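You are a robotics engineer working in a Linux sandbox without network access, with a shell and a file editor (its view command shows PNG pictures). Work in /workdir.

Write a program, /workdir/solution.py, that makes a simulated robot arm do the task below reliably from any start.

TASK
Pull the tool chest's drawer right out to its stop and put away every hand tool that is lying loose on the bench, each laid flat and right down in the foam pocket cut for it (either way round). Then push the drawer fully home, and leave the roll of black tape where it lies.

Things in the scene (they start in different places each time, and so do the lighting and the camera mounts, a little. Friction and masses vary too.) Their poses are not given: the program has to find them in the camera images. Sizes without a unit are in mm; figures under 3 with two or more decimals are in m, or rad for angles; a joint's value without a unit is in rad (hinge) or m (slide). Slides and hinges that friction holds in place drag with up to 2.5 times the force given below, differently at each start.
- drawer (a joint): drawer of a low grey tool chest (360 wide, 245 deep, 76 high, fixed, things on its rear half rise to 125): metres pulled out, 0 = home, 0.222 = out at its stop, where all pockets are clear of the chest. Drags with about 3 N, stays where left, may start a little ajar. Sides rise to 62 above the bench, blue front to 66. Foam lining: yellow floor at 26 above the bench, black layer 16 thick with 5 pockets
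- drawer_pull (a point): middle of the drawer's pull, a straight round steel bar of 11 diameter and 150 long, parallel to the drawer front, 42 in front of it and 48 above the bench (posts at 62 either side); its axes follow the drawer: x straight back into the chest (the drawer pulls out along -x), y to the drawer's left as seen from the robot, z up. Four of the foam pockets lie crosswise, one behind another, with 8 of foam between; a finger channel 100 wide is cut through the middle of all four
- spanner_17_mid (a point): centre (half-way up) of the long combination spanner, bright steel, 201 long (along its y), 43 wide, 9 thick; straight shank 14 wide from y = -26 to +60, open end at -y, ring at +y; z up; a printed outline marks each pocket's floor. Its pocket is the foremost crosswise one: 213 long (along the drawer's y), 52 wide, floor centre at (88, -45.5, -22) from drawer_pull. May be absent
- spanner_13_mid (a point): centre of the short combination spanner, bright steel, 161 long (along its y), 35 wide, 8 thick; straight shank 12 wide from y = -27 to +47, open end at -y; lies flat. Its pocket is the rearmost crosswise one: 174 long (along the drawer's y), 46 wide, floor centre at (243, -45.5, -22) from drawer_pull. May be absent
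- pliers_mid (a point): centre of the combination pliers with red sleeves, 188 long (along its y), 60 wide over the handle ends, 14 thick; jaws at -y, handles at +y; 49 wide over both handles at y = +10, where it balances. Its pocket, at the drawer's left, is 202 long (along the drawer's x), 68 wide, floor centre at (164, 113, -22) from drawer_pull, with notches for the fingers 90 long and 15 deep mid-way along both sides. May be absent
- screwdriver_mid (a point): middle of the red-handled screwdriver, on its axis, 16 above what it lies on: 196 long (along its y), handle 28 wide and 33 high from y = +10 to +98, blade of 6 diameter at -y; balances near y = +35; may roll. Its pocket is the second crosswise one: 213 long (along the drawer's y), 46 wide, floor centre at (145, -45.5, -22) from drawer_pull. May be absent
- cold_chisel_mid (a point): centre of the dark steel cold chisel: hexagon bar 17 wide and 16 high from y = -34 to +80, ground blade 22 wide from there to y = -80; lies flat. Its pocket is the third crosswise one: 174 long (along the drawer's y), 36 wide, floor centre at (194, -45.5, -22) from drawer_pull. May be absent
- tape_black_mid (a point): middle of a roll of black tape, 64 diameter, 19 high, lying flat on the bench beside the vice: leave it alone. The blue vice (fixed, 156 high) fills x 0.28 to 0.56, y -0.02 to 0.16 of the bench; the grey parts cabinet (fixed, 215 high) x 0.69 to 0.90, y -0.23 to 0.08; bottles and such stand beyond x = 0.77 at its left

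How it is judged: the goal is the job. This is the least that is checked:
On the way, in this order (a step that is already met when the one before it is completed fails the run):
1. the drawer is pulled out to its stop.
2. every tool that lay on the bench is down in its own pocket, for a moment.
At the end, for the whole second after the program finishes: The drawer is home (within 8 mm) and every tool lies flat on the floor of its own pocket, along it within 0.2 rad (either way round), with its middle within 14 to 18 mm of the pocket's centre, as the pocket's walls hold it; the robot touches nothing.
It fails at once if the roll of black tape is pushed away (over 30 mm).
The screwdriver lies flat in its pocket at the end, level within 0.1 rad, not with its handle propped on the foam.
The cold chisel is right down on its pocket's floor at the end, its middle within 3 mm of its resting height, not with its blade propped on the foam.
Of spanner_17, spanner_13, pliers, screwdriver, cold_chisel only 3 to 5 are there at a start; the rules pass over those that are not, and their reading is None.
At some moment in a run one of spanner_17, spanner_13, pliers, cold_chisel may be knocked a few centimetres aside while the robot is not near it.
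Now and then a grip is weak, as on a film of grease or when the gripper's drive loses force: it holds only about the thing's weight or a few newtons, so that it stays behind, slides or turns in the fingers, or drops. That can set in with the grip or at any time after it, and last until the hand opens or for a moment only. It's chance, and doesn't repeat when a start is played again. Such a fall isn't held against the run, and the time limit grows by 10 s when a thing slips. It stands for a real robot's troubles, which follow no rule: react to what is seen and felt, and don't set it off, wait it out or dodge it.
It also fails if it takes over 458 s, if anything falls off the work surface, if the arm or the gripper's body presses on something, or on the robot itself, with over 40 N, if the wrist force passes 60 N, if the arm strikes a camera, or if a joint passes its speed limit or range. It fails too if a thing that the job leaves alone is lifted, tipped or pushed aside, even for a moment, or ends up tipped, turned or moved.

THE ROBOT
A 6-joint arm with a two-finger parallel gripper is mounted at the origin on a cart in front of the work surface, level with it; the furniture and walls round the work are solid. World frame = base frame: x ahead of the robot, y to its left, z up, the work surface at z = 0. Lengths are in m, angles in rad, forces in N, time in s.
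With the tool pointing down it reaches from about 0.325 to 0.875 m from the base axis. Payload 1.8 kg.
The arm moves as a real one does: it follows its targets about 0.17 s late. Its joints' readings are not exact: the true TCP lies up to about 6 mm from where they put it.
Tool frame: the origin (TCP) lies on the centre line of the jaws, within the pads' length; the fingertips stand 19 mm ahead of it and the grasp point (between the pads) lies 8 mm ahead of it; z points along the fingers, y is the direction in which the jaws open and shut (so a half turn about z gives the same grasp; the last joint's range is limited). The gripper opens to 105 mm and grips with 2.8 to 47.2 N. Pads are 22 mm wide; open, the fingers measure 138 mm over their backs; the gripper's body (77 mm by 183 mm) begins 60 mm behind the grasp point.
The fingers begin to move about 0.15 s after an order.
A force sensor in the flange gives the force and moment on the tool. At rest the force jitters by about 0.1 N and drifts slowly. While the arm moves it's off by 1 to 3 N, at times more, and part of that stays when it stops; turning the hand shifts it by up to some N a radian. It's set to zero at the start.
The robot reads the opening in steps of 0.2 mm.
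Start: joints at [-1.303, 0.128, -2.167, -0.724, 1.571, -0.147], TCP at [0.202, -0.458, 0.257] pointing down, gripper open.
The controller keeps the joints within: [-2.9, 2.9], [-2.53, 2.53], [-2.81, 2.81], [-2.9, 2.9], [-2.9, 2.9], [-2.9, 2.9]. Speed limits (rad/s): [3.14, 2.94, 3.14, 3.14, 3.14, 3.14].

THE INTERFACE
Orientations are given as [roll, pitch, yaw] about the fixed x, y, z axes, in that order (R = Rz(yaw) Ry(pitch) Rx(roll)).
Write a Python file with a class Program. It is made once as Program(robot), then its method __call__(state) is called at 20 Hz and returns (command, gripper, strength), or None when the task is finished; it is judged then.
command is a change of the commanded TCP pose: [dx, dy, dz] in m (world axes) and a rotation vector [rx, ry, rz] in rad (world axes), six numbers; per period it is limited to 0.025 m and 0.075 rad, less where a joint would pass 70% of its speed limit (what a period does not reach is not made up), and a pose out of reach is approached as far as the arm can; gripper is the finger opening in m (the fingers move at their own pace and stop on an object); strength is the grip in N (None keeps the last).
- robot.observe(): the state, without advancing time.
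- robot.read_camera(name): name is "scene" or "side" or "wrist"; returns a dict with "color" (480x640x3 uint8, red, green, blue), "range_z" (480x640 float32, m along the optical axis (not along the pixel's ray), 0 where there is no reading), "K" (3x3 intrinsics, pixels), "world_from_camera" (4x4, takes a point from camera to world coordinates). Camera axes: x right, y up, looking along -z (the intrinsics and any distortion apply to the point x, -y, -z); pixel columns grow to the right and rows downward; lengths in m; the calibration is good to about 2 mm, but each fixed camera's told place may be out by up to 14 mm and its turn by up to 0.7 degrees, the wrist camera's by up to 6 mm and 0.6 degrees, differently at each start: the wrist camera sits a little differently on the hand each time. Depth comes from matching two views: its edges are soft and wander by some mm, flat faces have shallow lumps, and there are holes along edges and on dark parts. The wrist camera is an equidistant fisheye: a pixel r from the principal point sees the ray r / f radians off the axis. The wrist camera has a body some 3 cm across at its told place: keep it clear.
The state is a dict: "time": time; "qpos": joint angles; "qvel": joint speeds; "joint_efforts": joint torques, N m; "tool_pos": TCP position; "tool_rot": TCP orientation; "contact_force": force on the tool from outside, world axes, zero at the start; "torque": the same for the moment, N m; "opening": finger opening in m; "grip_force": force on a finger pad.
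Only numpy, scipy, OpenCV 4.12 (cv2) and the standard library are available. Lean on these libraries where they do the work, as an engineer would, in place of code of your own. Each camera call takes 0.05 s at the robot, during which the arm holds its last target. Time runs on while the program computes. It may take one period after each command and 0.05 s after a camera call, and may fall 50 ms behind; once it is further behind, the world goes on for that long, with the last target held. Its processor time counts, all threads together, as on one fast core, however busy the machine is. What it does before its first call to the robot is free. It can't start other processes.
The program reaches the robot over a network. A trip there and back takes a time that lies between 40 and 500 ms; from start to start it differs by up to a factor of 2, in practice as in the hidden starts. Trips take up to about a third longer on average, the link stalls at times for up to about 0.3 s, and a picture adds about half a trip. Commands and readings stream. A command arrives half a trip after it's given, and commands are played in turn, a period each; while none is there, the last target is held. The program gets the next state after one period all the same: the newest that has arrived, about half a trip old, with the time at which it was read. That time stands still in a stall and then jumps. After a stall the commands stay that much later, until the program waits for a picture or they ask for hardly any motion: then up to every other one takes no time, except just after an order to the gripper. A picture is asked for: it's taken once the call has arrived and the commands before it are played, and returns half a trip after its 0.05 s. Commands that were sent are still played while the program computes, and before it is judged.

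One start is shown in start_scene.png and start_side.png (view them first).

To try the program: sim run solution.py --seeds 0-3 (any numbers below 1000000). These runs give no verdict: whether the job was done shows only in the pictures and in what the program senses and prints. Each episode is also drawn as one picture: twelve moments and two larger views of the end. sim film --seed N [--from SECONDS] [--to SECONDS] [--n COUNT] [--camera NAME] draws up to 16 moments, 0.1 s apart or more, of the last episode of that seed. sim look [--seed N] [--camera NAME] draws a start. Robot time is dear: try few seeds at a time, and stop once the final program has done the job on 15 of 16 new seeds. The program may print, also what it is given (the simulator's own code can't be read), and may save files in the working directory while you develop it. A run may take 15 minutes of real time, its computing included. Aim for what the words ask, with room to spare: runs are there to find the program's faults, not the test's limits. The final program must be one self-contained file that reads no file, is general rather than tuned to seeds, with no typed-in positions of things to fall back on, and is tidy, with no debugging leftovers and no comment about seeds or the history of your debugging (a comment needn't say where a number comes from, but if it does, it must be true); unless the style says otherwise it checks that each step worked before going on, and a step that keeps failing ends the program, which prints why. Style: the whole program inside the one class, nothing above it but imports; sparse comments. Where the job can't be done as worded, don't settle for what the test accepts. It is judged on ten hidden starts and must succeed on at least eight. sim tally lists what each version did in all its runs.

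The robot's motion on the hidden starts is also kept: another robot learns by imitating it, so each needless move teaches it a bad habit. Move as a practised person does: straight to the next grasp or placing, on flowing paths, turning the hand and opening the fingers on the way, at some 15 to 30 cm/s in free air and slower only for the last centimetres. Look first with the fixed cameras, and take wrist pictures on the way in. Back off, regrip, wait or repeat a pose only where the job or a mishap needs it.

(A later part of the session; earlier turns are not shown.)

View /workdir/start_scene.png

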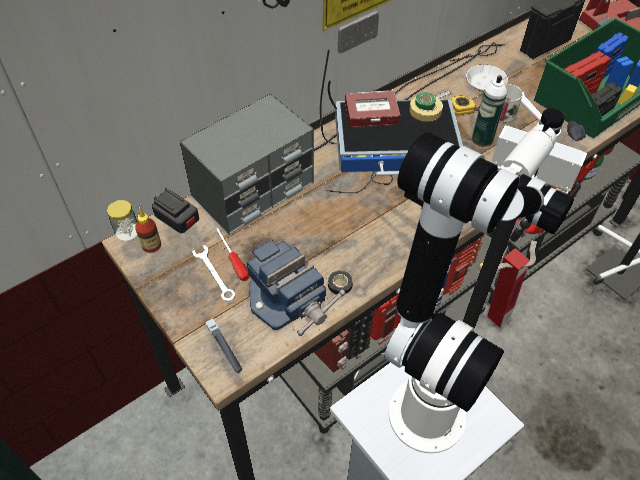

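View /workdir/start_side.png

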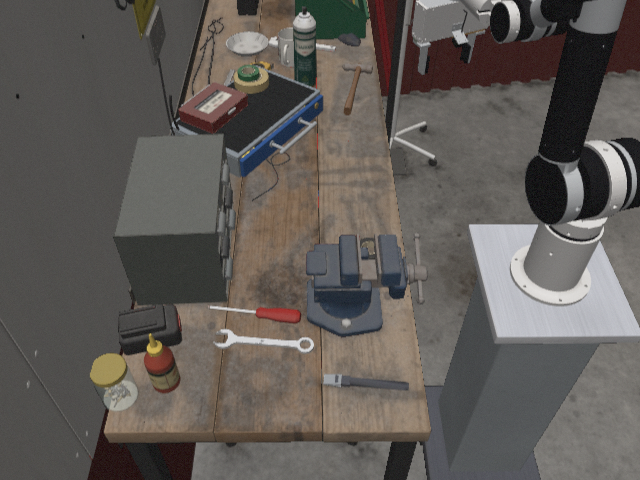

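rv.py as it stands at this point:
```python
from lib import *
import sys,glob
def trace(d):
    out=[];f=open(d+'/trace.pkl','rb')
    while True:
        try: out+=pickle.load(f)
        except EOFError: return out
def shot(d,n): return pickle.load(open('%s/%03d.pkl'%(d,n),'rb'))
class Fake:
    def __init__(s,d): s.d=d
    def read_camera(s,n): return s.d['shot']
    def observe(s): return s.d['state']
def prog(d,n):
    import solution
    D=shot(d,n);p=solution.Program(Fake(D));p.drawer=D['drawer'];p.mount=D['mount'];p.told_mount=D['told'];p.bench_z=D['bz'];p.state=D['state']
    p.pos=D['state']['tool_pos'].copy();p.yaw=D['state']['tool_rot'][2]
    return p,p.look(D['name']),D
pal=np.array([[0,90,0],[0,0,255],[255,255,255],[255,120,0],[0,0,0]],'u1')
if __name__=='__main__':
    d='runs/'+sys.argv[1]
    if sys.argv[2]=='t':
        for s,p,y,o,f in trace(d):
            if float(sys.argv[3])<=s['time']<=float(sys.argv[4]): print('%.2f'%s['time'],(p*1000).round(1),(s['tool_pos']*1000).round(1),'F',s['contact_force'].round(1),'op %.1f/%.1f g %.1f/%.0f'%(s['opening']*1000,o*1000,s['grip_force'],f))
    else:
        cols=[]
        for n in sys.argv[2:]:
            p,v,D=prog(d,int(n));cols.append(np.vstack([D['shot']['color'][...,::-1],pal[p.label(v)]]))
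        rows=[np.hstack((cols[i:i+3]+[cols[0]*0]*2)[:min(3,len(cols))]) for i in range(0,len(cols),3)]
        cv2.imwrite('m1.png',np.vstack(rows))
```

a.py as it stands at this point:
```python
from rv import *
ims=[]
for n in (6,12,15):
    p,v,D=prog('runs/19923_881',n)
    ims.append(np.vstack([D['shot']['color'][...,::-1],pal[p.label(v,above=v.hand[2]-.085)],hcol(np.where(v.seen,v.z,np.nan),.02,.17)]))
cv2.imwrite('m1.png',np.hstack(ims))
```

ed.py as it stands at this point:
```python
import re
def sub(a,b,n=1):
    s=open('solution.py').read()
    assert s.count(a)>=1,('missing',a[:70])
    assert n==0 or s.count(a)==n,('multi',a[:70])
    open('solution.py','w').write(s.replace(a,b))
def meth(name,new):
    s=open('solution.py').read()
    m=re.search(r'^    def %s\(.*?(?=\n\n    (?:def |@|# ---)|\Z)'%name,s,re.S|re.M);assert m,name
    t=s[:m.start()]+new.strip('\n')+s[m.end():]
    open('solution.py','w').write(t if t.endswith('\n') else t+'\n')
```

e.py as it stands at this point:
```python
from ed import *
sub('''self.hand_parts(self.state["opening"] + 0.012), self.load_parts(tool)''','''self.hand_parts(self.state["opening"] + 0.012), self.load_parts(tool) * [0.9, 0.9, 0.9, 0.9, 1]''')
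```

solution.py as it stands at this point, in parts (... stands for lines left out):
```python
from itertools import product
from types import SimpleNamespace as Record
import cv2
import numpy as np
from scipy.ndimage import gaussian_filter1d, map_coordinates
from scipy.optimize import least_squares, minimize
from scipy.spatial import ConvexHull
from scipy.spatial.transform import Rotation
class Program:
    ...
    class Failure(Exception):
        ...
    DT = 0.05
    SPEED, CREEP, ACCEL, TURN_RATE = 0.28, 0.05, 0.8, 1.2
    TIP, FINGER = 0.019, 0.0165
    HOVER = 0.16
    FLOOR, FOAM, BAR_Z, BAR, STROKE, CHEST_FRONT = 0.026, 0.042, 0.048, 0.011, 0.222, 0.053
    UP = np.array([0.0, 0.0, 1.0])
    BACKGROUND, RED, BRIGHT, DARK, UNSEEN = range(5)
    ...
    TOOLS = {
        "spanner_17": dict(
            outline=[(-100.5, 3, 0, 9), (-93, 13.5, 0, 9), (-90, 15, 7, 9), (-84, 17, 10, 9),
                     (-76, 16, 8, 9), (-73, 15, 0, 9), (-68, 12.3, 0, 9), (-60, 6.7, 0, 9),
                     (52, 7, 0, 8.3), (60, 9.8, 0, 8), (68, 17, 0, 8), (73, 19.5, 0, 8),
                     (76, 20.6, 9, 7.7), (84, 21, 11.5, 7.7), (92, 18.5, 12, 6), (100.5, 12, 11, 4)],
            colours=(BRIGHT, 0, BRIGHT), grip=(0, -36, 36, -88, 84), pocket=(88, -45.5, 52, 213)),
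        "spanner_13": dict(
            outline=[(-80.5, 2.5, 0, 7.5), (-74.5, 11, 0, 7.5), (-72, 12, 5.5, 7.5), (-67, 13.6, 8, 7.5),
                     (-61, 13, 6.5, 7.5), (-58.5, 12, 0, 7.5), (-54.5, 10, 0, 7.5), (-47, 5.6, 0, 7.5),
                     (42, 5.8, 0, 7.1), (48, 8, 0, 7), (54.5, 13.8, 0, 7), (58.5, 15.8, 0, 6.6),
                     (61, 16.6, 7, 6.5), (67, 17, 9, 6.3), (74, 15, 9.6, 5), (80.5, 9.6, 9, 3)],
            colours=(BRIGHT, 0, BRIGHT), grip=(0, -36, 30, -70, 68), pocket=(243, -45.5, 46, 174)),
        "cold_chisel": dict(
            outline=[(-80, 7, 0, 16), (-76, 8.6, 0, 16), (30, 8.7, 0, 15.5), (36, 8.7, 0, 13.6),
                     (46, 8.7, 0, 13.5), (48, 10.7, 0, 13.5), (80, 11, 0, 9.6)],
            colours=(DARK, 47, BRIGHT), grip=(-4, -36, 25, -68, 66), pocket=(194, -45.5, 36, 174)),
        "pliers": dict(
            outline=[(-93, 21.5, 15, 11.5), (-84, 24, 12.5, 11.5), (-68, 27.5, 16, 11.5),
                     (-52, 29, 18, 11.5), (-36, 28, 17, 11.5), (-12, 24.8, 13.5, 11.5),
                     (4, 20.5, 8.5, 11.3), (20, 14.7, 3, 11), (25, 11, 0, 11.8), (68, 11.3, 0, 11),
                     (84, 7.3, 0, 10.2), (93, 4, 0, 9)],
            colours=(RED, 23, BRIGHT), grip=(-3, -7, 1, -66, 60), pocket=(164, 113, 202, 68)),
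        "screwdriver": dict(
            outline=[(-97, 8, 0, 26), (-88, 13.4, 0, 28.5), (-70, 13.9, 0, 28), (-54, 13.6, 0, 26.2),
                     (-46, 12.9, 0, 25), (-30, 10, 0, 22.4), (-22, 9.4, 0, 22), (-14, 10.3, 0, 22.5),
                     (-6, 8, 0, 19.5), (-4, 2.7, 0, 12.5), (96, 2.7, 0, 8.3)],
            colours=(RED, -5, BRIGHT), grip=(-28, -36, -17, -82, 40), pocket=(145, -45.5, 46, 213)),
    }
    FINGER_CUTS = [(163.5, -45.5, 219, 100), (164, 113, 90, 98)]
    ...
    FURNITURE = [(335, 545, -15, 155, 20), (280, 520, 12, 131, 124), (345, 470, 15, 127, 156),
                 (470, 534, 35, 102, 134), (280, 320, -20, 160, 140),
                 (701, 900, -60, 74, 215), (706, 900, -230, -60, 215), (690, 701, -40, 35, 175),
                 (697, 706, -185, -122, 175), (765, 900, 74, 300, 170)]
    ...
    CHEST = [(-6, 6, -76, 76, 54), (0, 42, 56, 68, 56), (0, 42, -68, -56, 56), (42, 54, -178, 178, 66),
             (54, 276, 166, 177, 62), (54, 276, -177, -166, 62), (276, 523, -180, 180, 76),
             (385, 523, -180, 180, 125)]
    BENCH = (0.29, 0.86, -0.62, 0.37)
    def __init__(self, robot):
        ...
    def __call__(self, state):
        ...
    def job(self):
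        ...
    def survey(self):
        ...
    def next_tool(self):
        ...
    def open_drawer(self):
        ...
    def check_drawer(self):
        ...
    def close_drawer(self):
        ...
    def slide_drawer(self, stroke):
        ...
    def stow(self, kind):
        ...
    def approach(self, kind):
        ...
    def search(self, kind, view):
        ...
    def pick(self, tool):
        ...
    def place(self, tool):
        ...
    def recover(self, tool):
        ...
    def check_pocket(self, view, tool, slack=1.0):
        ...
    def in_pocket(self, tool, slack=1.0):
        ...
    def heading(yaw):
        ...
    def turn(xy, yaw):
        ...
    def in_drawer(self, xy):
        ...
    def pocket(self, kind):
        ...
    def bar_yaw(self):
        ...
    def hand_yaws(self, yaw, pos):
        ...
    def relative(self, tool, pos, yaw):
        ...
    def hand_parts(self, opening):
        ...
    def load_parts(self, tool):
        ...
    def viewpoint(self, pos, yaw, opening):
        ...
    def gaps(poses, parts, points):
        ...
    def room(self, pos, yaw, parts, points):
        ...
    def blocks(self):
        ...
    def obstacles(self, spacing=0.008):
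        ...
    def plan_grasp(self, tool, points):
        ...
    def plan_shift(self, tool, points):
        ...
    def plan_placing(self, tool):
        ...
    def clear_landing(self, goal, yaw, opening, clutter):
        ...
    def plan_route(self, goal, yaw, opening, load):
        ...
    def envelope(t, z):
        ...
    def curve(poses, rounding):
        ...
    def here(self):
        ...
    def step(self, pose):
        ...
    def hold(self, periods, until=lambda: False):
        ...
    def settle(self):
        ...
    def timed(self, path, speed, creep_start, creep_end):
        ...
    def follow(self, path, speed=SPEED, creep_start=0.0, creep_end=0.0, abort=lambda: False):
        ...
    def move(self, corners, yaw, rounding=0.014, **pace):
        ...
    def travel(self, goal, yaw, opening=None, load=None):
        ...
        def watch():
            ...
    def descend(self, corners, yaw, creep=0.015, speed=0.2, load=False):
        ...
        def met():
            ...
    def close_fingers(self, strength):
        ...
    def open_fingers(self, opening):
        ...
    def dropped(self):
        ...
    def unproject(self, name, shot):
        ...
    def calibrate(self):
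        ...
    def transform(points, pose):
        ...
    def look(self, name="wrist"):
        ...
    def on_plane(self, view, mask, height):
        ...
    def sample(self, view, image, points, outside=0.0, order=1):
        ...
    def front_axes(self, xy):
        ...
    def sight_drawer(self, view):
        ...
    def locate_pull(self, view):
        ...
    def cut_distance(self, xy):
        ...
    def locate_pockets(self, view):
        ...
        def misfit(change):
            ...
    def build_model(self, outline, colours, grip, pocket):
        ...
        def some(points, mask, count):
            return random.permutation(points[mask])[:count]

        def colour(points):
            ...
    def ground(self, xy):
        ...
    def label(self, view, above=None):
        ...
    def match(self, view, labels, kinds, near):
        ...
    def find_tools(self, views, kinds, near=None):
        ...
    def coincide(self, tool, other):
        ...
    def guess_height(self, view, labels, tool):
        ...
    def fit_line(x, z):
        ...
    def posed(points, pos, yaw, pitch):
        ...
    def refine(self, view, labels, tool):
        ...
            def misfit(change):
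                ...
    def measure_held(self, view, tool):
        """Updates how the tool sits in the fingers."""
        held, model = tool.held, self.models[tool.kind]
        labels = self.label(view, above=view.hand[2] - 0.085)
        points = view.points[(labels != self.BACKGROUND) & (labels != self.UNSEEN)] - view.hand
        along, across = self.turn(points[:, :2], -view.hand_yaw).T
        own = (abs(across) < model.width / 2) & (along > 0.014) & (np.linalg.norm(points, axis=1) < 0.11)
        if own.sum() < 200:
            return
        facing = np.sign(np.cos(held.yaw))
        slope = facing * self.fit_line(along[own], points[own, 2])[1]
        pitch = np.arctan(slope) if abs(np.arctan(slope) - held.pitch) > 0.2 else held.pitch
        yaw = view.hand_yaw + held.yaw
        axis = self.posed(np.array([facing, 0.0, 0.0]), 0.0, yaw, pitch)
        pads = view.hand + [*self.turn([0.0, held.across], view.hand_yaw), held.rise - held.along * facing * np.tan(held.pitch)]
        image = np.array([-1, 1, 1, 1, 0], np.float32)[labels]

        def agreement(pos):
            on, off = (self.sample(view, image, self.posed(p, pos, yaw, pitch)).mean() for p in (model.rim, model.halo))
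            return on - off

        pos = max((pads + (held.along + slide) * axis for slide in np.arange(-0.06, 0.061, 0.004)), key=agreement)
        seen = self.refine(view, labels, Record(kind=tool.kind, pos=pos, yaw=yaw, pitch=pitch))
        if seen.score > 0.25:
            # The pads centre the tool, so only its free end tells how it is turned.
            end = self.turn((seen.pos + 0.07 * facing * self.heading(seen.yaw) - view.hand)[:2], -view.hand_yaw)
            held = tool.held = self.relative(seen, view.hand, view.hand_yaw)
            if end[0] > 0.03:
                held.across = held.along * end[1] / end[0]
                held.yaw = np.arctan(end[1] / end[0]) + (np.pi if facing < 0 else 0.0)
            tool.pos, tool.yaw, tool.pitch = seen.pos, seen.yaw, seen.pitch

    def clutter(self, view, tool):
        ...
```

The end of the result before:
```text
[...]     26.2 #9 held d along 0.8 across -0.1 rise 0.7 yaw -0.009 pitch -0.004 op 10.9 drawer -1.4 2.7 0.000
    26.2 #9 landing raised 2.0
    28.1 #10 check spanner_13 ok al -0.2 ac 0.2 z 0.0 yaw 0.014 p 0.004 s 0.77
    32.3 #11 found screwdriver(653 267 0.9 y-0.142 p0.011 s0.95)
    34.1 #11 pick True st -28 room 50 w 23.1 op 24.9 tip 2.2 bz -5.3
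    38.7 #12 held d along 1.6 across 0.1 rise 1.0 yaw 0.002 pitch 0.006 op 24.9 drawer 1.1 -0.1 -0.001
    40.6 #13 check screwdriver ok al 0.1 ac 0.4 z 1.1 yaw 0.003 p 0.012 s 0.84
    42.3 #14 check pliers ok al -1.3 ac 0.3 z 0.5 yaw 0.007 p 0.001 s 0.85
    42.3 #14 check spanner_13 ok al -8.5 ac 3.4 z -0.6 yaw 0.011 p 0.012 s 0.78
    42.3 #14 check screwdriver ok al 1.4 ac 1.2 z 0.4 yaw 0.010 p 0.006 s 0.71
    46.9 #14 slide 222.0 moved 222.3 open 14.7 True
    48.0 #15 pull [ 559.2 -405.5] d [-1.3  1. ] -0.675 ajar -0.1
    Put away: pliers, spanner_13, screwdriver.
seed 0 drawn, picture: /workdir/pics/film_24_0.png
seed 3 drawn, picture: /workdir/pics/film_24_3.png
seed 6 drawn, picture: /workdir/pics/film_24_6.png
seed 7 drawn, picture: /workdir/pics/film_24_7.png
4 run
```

```bash
cd /workdir; cat > a.py <<'E'
from rv import *
import glob
ims=[]
for d,n in (('20750_739',9),('20749_481',15),('20750_739',15)):
    p,v,D=prog('runs/'+d,n)
    ims.append(np.vstack([D['shot']['color'][...,::-1],pal[p.label(v,above=v.hand[2]-.085)]]))
i2=[]
for d,n in (('20749_481',16),('20749_481',17),('20750_278',14)):
    p,v,D=prog('runs/'+d,n)
    i2.append(np.vstack([D['shot']['color'][...,::-1],pal[p.label(v)]]))
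cv2.imwrite('m1.png',np.vstack([np.hstack(ims),np.hstack(i2)]))
for d in sorted(glob.glob('runs/*')):
    T=trace(d);print(d,T[0][0]['tool_pos']*1000,T[0][0]['qpos'])
E
python3 a.py;  python3 rv.py 20749_849 t 5.7 6.8; python3 rv.py 20749_481 t 48.2 49.6 | awk 'NR%2'
```

View /workdir/m1.png

```text
runs/19852_849 [ 201.3689 -457.0907  256.5991] [-1.3027  0.1288 -2.1679 -0.7237  1.5708 -0.1467]
runs/19852_881 [ 201.3762 -457.08    256.5835] [-1.3027  0.1288 -2.1679 -0.7238  1.5708 -0.1467]
runs/19923_849 [ 201.3689 -457.0907  256.5991] [-1.3027  0.1288 -2.1679 -0.7237  1.5708 -0.1467]
runs/19923_881 [ 201.3762 -457.08    256.5835] [-1.3027  0.1288 -2.1679 -0.7238  1.5708 -0.1467]
runs/20170_485 [ 201.3781 -457.076   256.5802] [-1.3027  0.1288 -2.1679 -0.7237  1.5708 -0.1467]
runs/20171_288 [ 201.3839 -457.0776  256.585 ] [-1.3027  0.1288 -2.1679 -0.7237  1.5708 -0.1467]
runs/20171_369 [ 201.3823 -457.0815  256.596 ] [-1.3027  0.1288 -2.1679 -0.7238  1.5708 -0.1467]
runs/20171_481 [ 201.3825 -457.0722  256.5791] [-1.3027  0.1288 -2.1679 -0.7237  1.5708 -0.1467]
runs/20749_481 [ 201.3825 -457.0722  256.5791] [-1.3027  0.1288 -2.1679 -0.7237  1.5708 -0.1467]
runs/20749_849 [ 201.3689 -457.0907  256.5991] [-1.3027  0.1288 -2.1679 -0.7237  1.5708 -0.1467]
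runs/20750_278 [ 201.3718 -457.0851  256.5858] [-1.3027  0.1288 -2.1679 -0.7238  1.5708 -0.1467]
runs/20750_739 [ 201.3623 -457.0849  256.5932] [-1.3027  0.1288 -2.1679 -0.7237  1.5708 -0.1467]
5.72 [ 540.  -409.6   53.4] [ 541.  -411.    64.8] F [ -8.5 -10.    0.6] op 34.0/0.0 g 0.0/10
5.78 [ 540.  -409.6   53.4] [ 541.1 -411.    63. ] F [-8.9 -9.8  0.7] op 34.0/0.0 g 0.0/10
5.83 [ 540.  -409.6   53.4] [ 541.1 -411.    61. ] F [-8.9 -9.8  0.2] op 34.0/0.0 g 0.0/10
5.87 [ 540.  -409.6   53.4] [ 540.9 -410.9   59.2] F [-8.7 -9.8  0.4] op 34.0/0.0 g 0.0/10
5.92 [ 540.  -409.6   53.4] [ 540.6 -410.6   56.7] F [-8.5 -9.6  0.4] op 34.0/0.0 g 0.0/10
5.96 [ 540.  -409.6   53.4] [ 540.4 -410.4   55.7] F [-8.9 -9.4 -0.3] op 33.8/0.0 g 0.0/10
6.03 [ 540.  -409.6   53.4] [ 540.2 -410.3   54.7] F [-8.9 -9.3  0.1] op 26.3/0.0 g 0.0/10
6.07 [ 540.  -409.6   53.4] [ 540.2 -410.3   54.6] F [-8.9 -9.4  0.3] op 19.3/0.0 g 0.0/10
6.12 [ 540.  -409.6   53.4] [ 540.2 -410.3   54.6] F [ -1.6 -16.9  -7.3] op 10.7/0.0 g 10.4/10
6.17 [ 539.2 -409.4   54.6] [ 540.2 -410.2   54.6] F [-9.7 -8.3  0.9] op 10.9/0.0 g 10.0/10
6.22 [ 537.3 -407.8   54.6] [ 540.2 -410.2   54.6] F [-9.9 -8.4 -1. ] op 10.9/0.0 g 10.0/10
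6.28 [ 533.7 -404.8   54.6] [ 540.2 -410.2   54.6] F [-10.2  -8.5  -0.8] op 10.9/0.0 g 10.0/10
6.33 [ 528.7 -400.5   54.6] [ 540.2 -410.2   54.6] F [-10.1  -8.7  -0.6] op 10.9/0.0 g 10.0/10
6.37 [ 522.2 -395.1   54.6] [ 540.2 -410.2   54.6] F [-10.2  -8.4  -0.7] op 10.9/0.0 g 10.0/10
6.42 [ 514.8 -388.8   54.6] [ 540.2 -410.2   54.6] F [-10.1  -8.2  -1. ] op 10.9/0.0 g 10.0/10
6.47 [ 507.4 -382.6   54.6] [ 540.2 -410.2   54.6] F [-10.3  -7.9  -0.4] op 10.9/0.0 g 10.0/10
6.53 [ 500.  -376.4   54.6] [ 540.2 -410.2   54.6] F [-10.3  -8.3  -1. ] op 10.9/0.0 g 10.0/10
6.56 [ 492.6 -370.1   54.6] [ 540.2 -410.2   54.6] F [ -5.9 -12.5  -2.3] op 10.9/0.0 g 10.0/10
6.62 [ 485.2 -363.9   54.6] [ 539.8 -409.9   54.5] F [ -5.1 -12.9   2.2] op 10.9/0.0 g 10.0/10
6.67 [ 477.7 -357.6   54.6] [ 539.1 -409.3   54.4] F [ -4.7 -14.8  13.2] op 10.9/0.0 g 10.0/10
6.72 [ 470.3 -351.4   54.6] [ 537.4 -407.8   54.4] F [ -5.2 -17.8  17.1] op 10.9/0.0 g 10.0/10
6.78 [ 462.9 -345.1   54.6] [ 533.4 -404.3   54.4] F [ -7.2 -20.4  17.5] op 10.9/0.0 g 10.0/10
48.23 [555.5 -85.4  17.9] [555.4 -83.8  24.2] F [-1.5  0.4  0.2] op 41.0/0.0 g 0.0/40
48.33 [555.5 -85.4  17.9] [555.4 -83.8  20.1] F [-1.5  0.7 -0.2] op 41.0/0.0 g 0.0/40
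48.42 [555.5 -85.4  17.9] [555.3 -83.8  18.1] F [-1.3  0.7 -0.1] op 34.6/0.0 g 0.0/40
48.52 [555.5 -85.4  17.9] [555.6 -83.9  18.1] F [-1.9  0.6 -0.6] op 24.9/0.0 g 39.9/40
48.62 [555.5 -85.4  21. ] [555.8 -83.9  18.3] F [-1.7  0.7 -0.4] op 24.9/0.0 g 39.9/40
48.73 [555.5 -85.4  26.9] [556.  -84.   18.4] F [-1.8  0.3 -0.1] op 23.9/0.0 g 39.9/40
48.82 [555.5 -85.6  39.4] [556.  -84.   18.4] F [-1.7  0.7 -0.2] op 23.9/0.0 g 39.9/40
48.92 [555.1 -86.8  59.8] [556.  -84.   18.4] F [-1.7  0.3 -0. ] op 23.9/0.0 g 39.9/40
49.02 [553.3 -92.4  79. ] [555.9 -84.6  18.4] F [-1.6  0.3 -1.3] op 23.9/0.0 g 39.9/40
49.12 [ 549.6 -104.    92.3] [555.7 -85.2  20.6] F [-2.2  0.2 -2.5] op 23.9/0.0 g 39.9/40
49.23 [ 543.  -124.3  103.3] [557.6 -86.2  32.6] F [-1.2 -0.2 -1.8] op 23.9/0.0 g 39.9/40
49.33 [ 535.4 -148.   110.7] [558.3 -87.6  50.6] F [-1.7  0.2 -1.2] op 23.9/0.0 g 39.9/40
49.42 [ 528.  -170.9  115.8] [558.3 -92.   71.4] F [-1.4  1.3 -0.6] op 23.9/0.0 g 39.9/40
49.51 [ 520.9 -192.9  120. ] [556.6 -99.4  86.1] F [-1.8  1.7 -0.4] op 23.9/0.0 g 39.9/40
```

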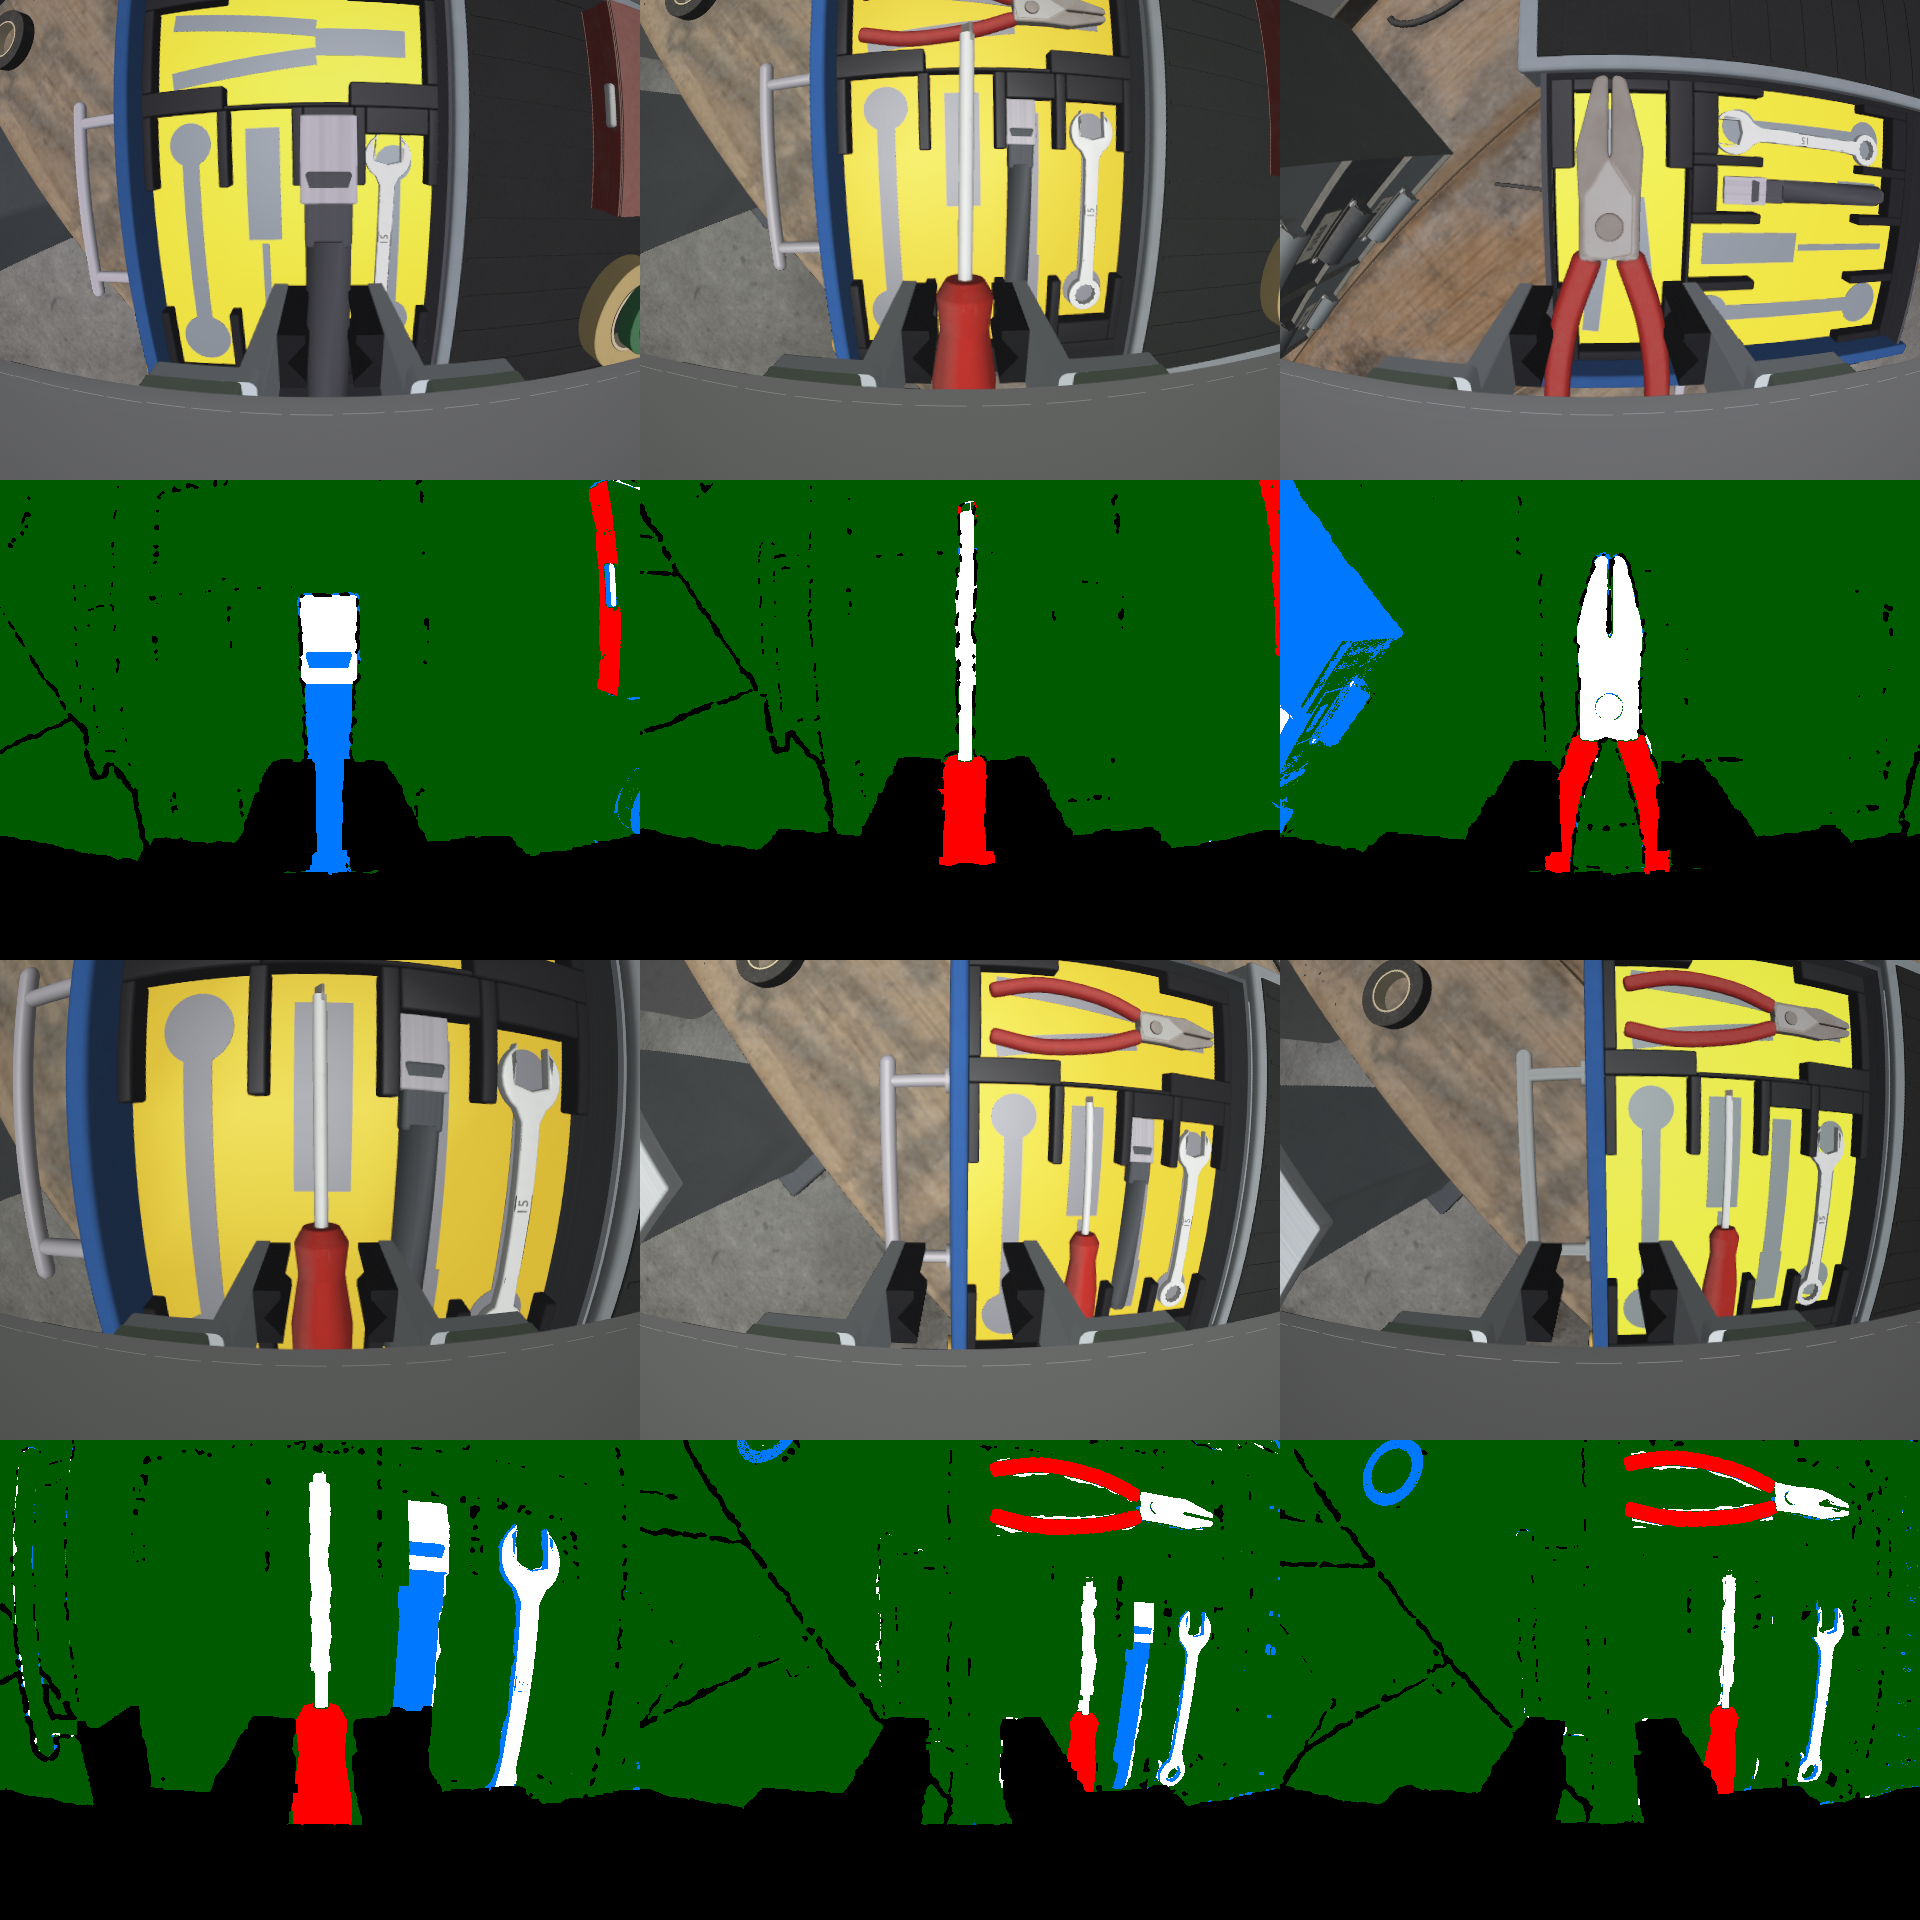

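```bash
cd /workdir; cat > e.py <<'E'
from ed import *
meth('refine','''
    def blame(self, labels, blur):
        """What a pixel costs if it lies inside, or just outside, a tool's outline."""
        costs = np.array([[1, 0, 0, 0, 0.12], [0, 1, 1, 1, 0.12]], np.float32)
        return [cv2.GaussianBlur(cost[labels], (0, 0), blur) for cost in costs]

    def mismatch(self, view, blame, model, *pose):
        return sum(self.sample(view, cost, self.posed(points, *pose), 0.12).mean()
                   for cost, points in zip(blame, (model.rim, model.halo)))

    def refine(self, view, labels, tool):
        """Fits the outline to the picture's colour edges and the height and tilt to its depth."""
        model = self.models[tool.kind]
        pos, yaw, pitch = tool.pos.copy(), tool.yaw, tool.pitch
        for blur, reach in ((3.0, 4.0), (1.2, 1.5)) if view.wrist else ((0.8, 3.0),):
            blame = self.blame(labels, blur)

            def misfit(change):
                return self.mismatch(view, blame, model, pos + [*change[:2] / 1000, 0], yaw + change[2] / 80, pitch)

            simplex = np.vstack([np.zeros(3), reach * np.eye(3)])
            fit = minimize(misfit, np.zeros(3), method="Nelder-Mead",
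                           options=dict(initial_simplex=simplex, xatol=reach / 8, fatol=1.0, maxfev=70))
            pos, yaw = pos + [*fit.x[:2] / 1000, 0], yaw + fit.x[2] / 80
            ridge = self.posed(model.ridge, pos, yaw, pitch)
            own = self.sample(view, blame[1], ridge) > 0.9
            if view.wrist and own.sum() > 60:
                x, y, z = (self.sample(view, view.points[..., k], ridge[own], order=0) for k in range(3))
                normal = self.posed(self.UP, 0.0, yaw, pitch)
                lift, slope = self.fit_line(model.ridge[own, 0], (np.column_stack([x, y, z]) - ridge[own]) @ normal)
                pos, pitch = pos + lift * normal, pitch + np.arctan(slope)
        rim, moat = (self.sample(view, labels, self.posed(points, pos, yaw, pitch), self.UNSEEN, order=0)
                     for points in (model.rim, model.moat))
        steel = np.isin(rim, (self.BRIGHT, self.DARK)) & (model.rim_colours != self.RED)
        credit = np.select([rim == model.rim_colours, steel, rim == self.UNSEEN], [1, 0.6, 0.3])
        score = credit.mean() - np.isin(moat, (self.RED, self.BRIGHT, self.DARK)).mean()
        return Record(kind=tool.kind, view=view, pos=pos, yaw=yaw, pitch=pitch, score=score)
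''')
s=open('solution.py').read()
a=s.index('        image = np.array([-1, 1, 1, 1, 0], np.float32)[labels]\n');b=s.index('        seen = self.refine(view, labels, Record(kind')
s=s[:a]+'''        blame = self.blame(labels, 2.0)
        pos = min((pads + (held.along + slide) * axis for slide in np.arange(-0.06, 0.061, 0.003)),
                  key=lambda pos: self.mismatch(view, blame, model, pos, yaw, pitch))
'''+s[b:]
open('solution.py','w').write(s)
sub('return random.permutation(points[mask])[:count]','''chosen = points[mask]
            return chosen[np.linspace(0, len(chosen) - 1, count).astype(int)]''') if False else None
E
python3 e.py; cat > t4.py <<'E'
from rv import *
from types import SimpleNamespace as R
import copy
for d,items in (('20750_739',((6,'spanner_13',0),(9,'cold_chisel',-4),(12,'cold_chisel',-4),(15,'pliers',-3),(18,'screwdriver',-28))),('20749_481',((6,'pliers',-3),(9,'spanner_13',0),(12,'cold_chisel',-4),(15,'screwdriver',-28))),('20749_849',((6,'pliers',-3),(9,'spanner_17',0),(12,'spanner_13',0),(15,'cold_chisel',-4))),('20750_278',((6,'pliers',-3),(9,'spanner_13',-16),(12,'screwdriver',-28))),('20171_369',((6,'spanner_13',-28),(9,'spanner_17',0),(12,'pliers',-4))),('20171_481',((9,'pliers',10),(16,'cold_chisel',-4)))):
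  for n,k,st in items:
    p,v,D=prog('runs/'+d,n);out=[]
    for e in (0,.02,-.025):
        t=R(kind=k,held=R(along=-st/1000+e,across=0,rise=-.0205,yaw=0,pitch=0));p.measure_held(v,t);h=t.held
        out.append('%.1f %.3f %.3f'%(h.along*1000+st,h.yaw,h.pitch))
    p2,v2,_=prog('runs/'+d,n+1)
    T=trace('runs/'+d);t0=shot('runs/'+d,n-1)['state']['time'];t1=D['state']['time'];t2=_['state']['time']
    f=lambda a,b:max(s['contact_force'][2] for s,*_ in T if a<s['time']<b)
    print(d,k,out,'rise %.1f'%(h.rise*1000+20.5),'low-high %.1f'%((p2.bench_z-p.bench_z)*1000),'Fz pick %.1f place %.1f'%(f(t0,t1),f(t1,t2)))
E
python3 t4.py
```

```text
20750_739 spanner_13 ['-0.2 -0.001 0.000', '-0.2 0.001 0.001', '-0.2 0.001 0.001'] rise 0.4 low-high 0.4 Fz pick 2.1 place 0.4
20750_739 cold_chisel ['-2.2 -0.006 -0.003', '-2.2 -0.006 -0.003', '-2.2 -0.006 -0.003'] rise 0.3 low-high 0.4 Fz pick 1.7 place 5.7
20750_739 cold_chisel ['-1.2 -0.000 -0.113', '-1.2 0.001 -0.113', '-1.2 0.001 -0.113'] rise -0.3 low-high 0.5 Fz pick 2.6 place 5.5
20750_739 pliers ['2.0 -0.000 -0.021', '1.9 -0.001 -0.022', '1.9 -0.001 -0.022'] rise 0.2 low-high 0.5 Fz pick 1.1 place -0.6
20750_739 screwdriver ['0.3 0.010 0.006', '0.4 0.010 0.007', '0.4 0.010 0.007'] rise 0.5 low-high 0.5 Fz pick 1.3 place 0.7
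20749_481 pliers ['-2.0 0.003 -0.022', '-2.0 0.003 -0.022', '-2.0 0.003 -0.022'] rise -0.6 low-high -0.2 Fz pick 1.0 place -1.1
20749_481 spanner_13 ['-0.2 -0.007 -0.004', '-0.2 -0.006 -0.004', '-0.2 -0.006 -0.004'] rise -0.3 low-high -0.2 Fz pick 1.0 place 0.4
20749_481 cold_chisel ['-0.1 -0.006 -0.006', '-0.1 -0.007 -0.005', '-0.1 -0.007 -0.005'] rise -0.6 low-high -0.3 Fz pick 0.7 place -0.6
20749_481 screwdriver ['-5.6 -0.011 0.004', '-5.5 -0.012 0.004', '-5.5 -0.012 0.004'] rise -0.7 low-high -0.3 Fz pick 0.7 place 1.2
20749_849 pliers ['0.0 0.002 -0.027', '0.1 0.002 -0.027', '0.1 0.002 -0.027'] rise -1.9 low-high -1.3 Fz pick 1.2 place -1.0
20749_849 spanner_17 ['-1.2 -0.001 0.000', '-1.2 -0.001 0.001', '-1.2 -0.001 0.001'] rise -1.4 low-high -1.2 Fz pick 1.0 place -0.5
20749_849 spanner_13 ['0.8 0.001 -0.004', '0.9 0.001 -0.004', '0.9 0.001 -0.004'] rise -1.7 low-high -1.3 Fz pick 1.1 place 0.3
20749_849 cold_chisel ['-0.7 0.001 -0.001', '-0.5 0.002 -0.001', '-0.5 0.002 -0.001'] rise -1.6 low-high -1.2 Fz pick 1.2 place -0.8
20750_278 pliers ['0.9 0.001 -0.007', '0.8 0.000 -0.008', '0.8 0.000 -0.008'] rise 0.7 low-high 0.8 Fz pick 1.3 place -0.4
20750_278 spanner_13 ['0.5 -0.002 -0.003', '0.3 -0.001 -0.004', '-83.0 0.013 -0.020'] rise 2.3 low-high 0.7 Fz pick 0.8 place 1.0
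20750_278 screwdriver ['0.9 0.001 0.006', '1.1 0.002 0.006', '1.1 0.002 0.006'] rise 1.2 low-high 0.8 Fz pick 1.3 place 1.4
20171_369 spanner_13 ['0.1 -0.003 -0.005', '0.2 -0.003 -0.005', '0.2 -0.003 -0.005'] rise 0.7 low-high 0.6 Fz pick 2.1 place 1.1
20171_369 spanner_17 ['-0.4 -0.002 -0.001', '-0.3 -0.002 -0.001', '-88.3 0.005 0.000'] rise 0.0 low-high 0.8 Fz pick 2.5 place -0.3
20171_369 pliers ['3.0 -0.030 -0.022', '2.9 -0.029 -0.021', '2.9 -0.029 -0.021'] rise 0.9 low-high 0.8 Fz pick 1.3 place -0.5
20171_481 pliers ['-0.8 -0.025 0.518', '-0.9 -0.025 0.517', '-0.9 -0.025 0.517'] rise -2.7 low-high -0.2 Fz pick 1.1 place -1.0
20171_481 cold_chisel ['2.9 -0.007 -0.005', '2.9 -0.007 -0.005', '2.9 -0.007 -0.005'] rise -0.6 low-high -0.3 Fz pick 0.9 place -0.4
```

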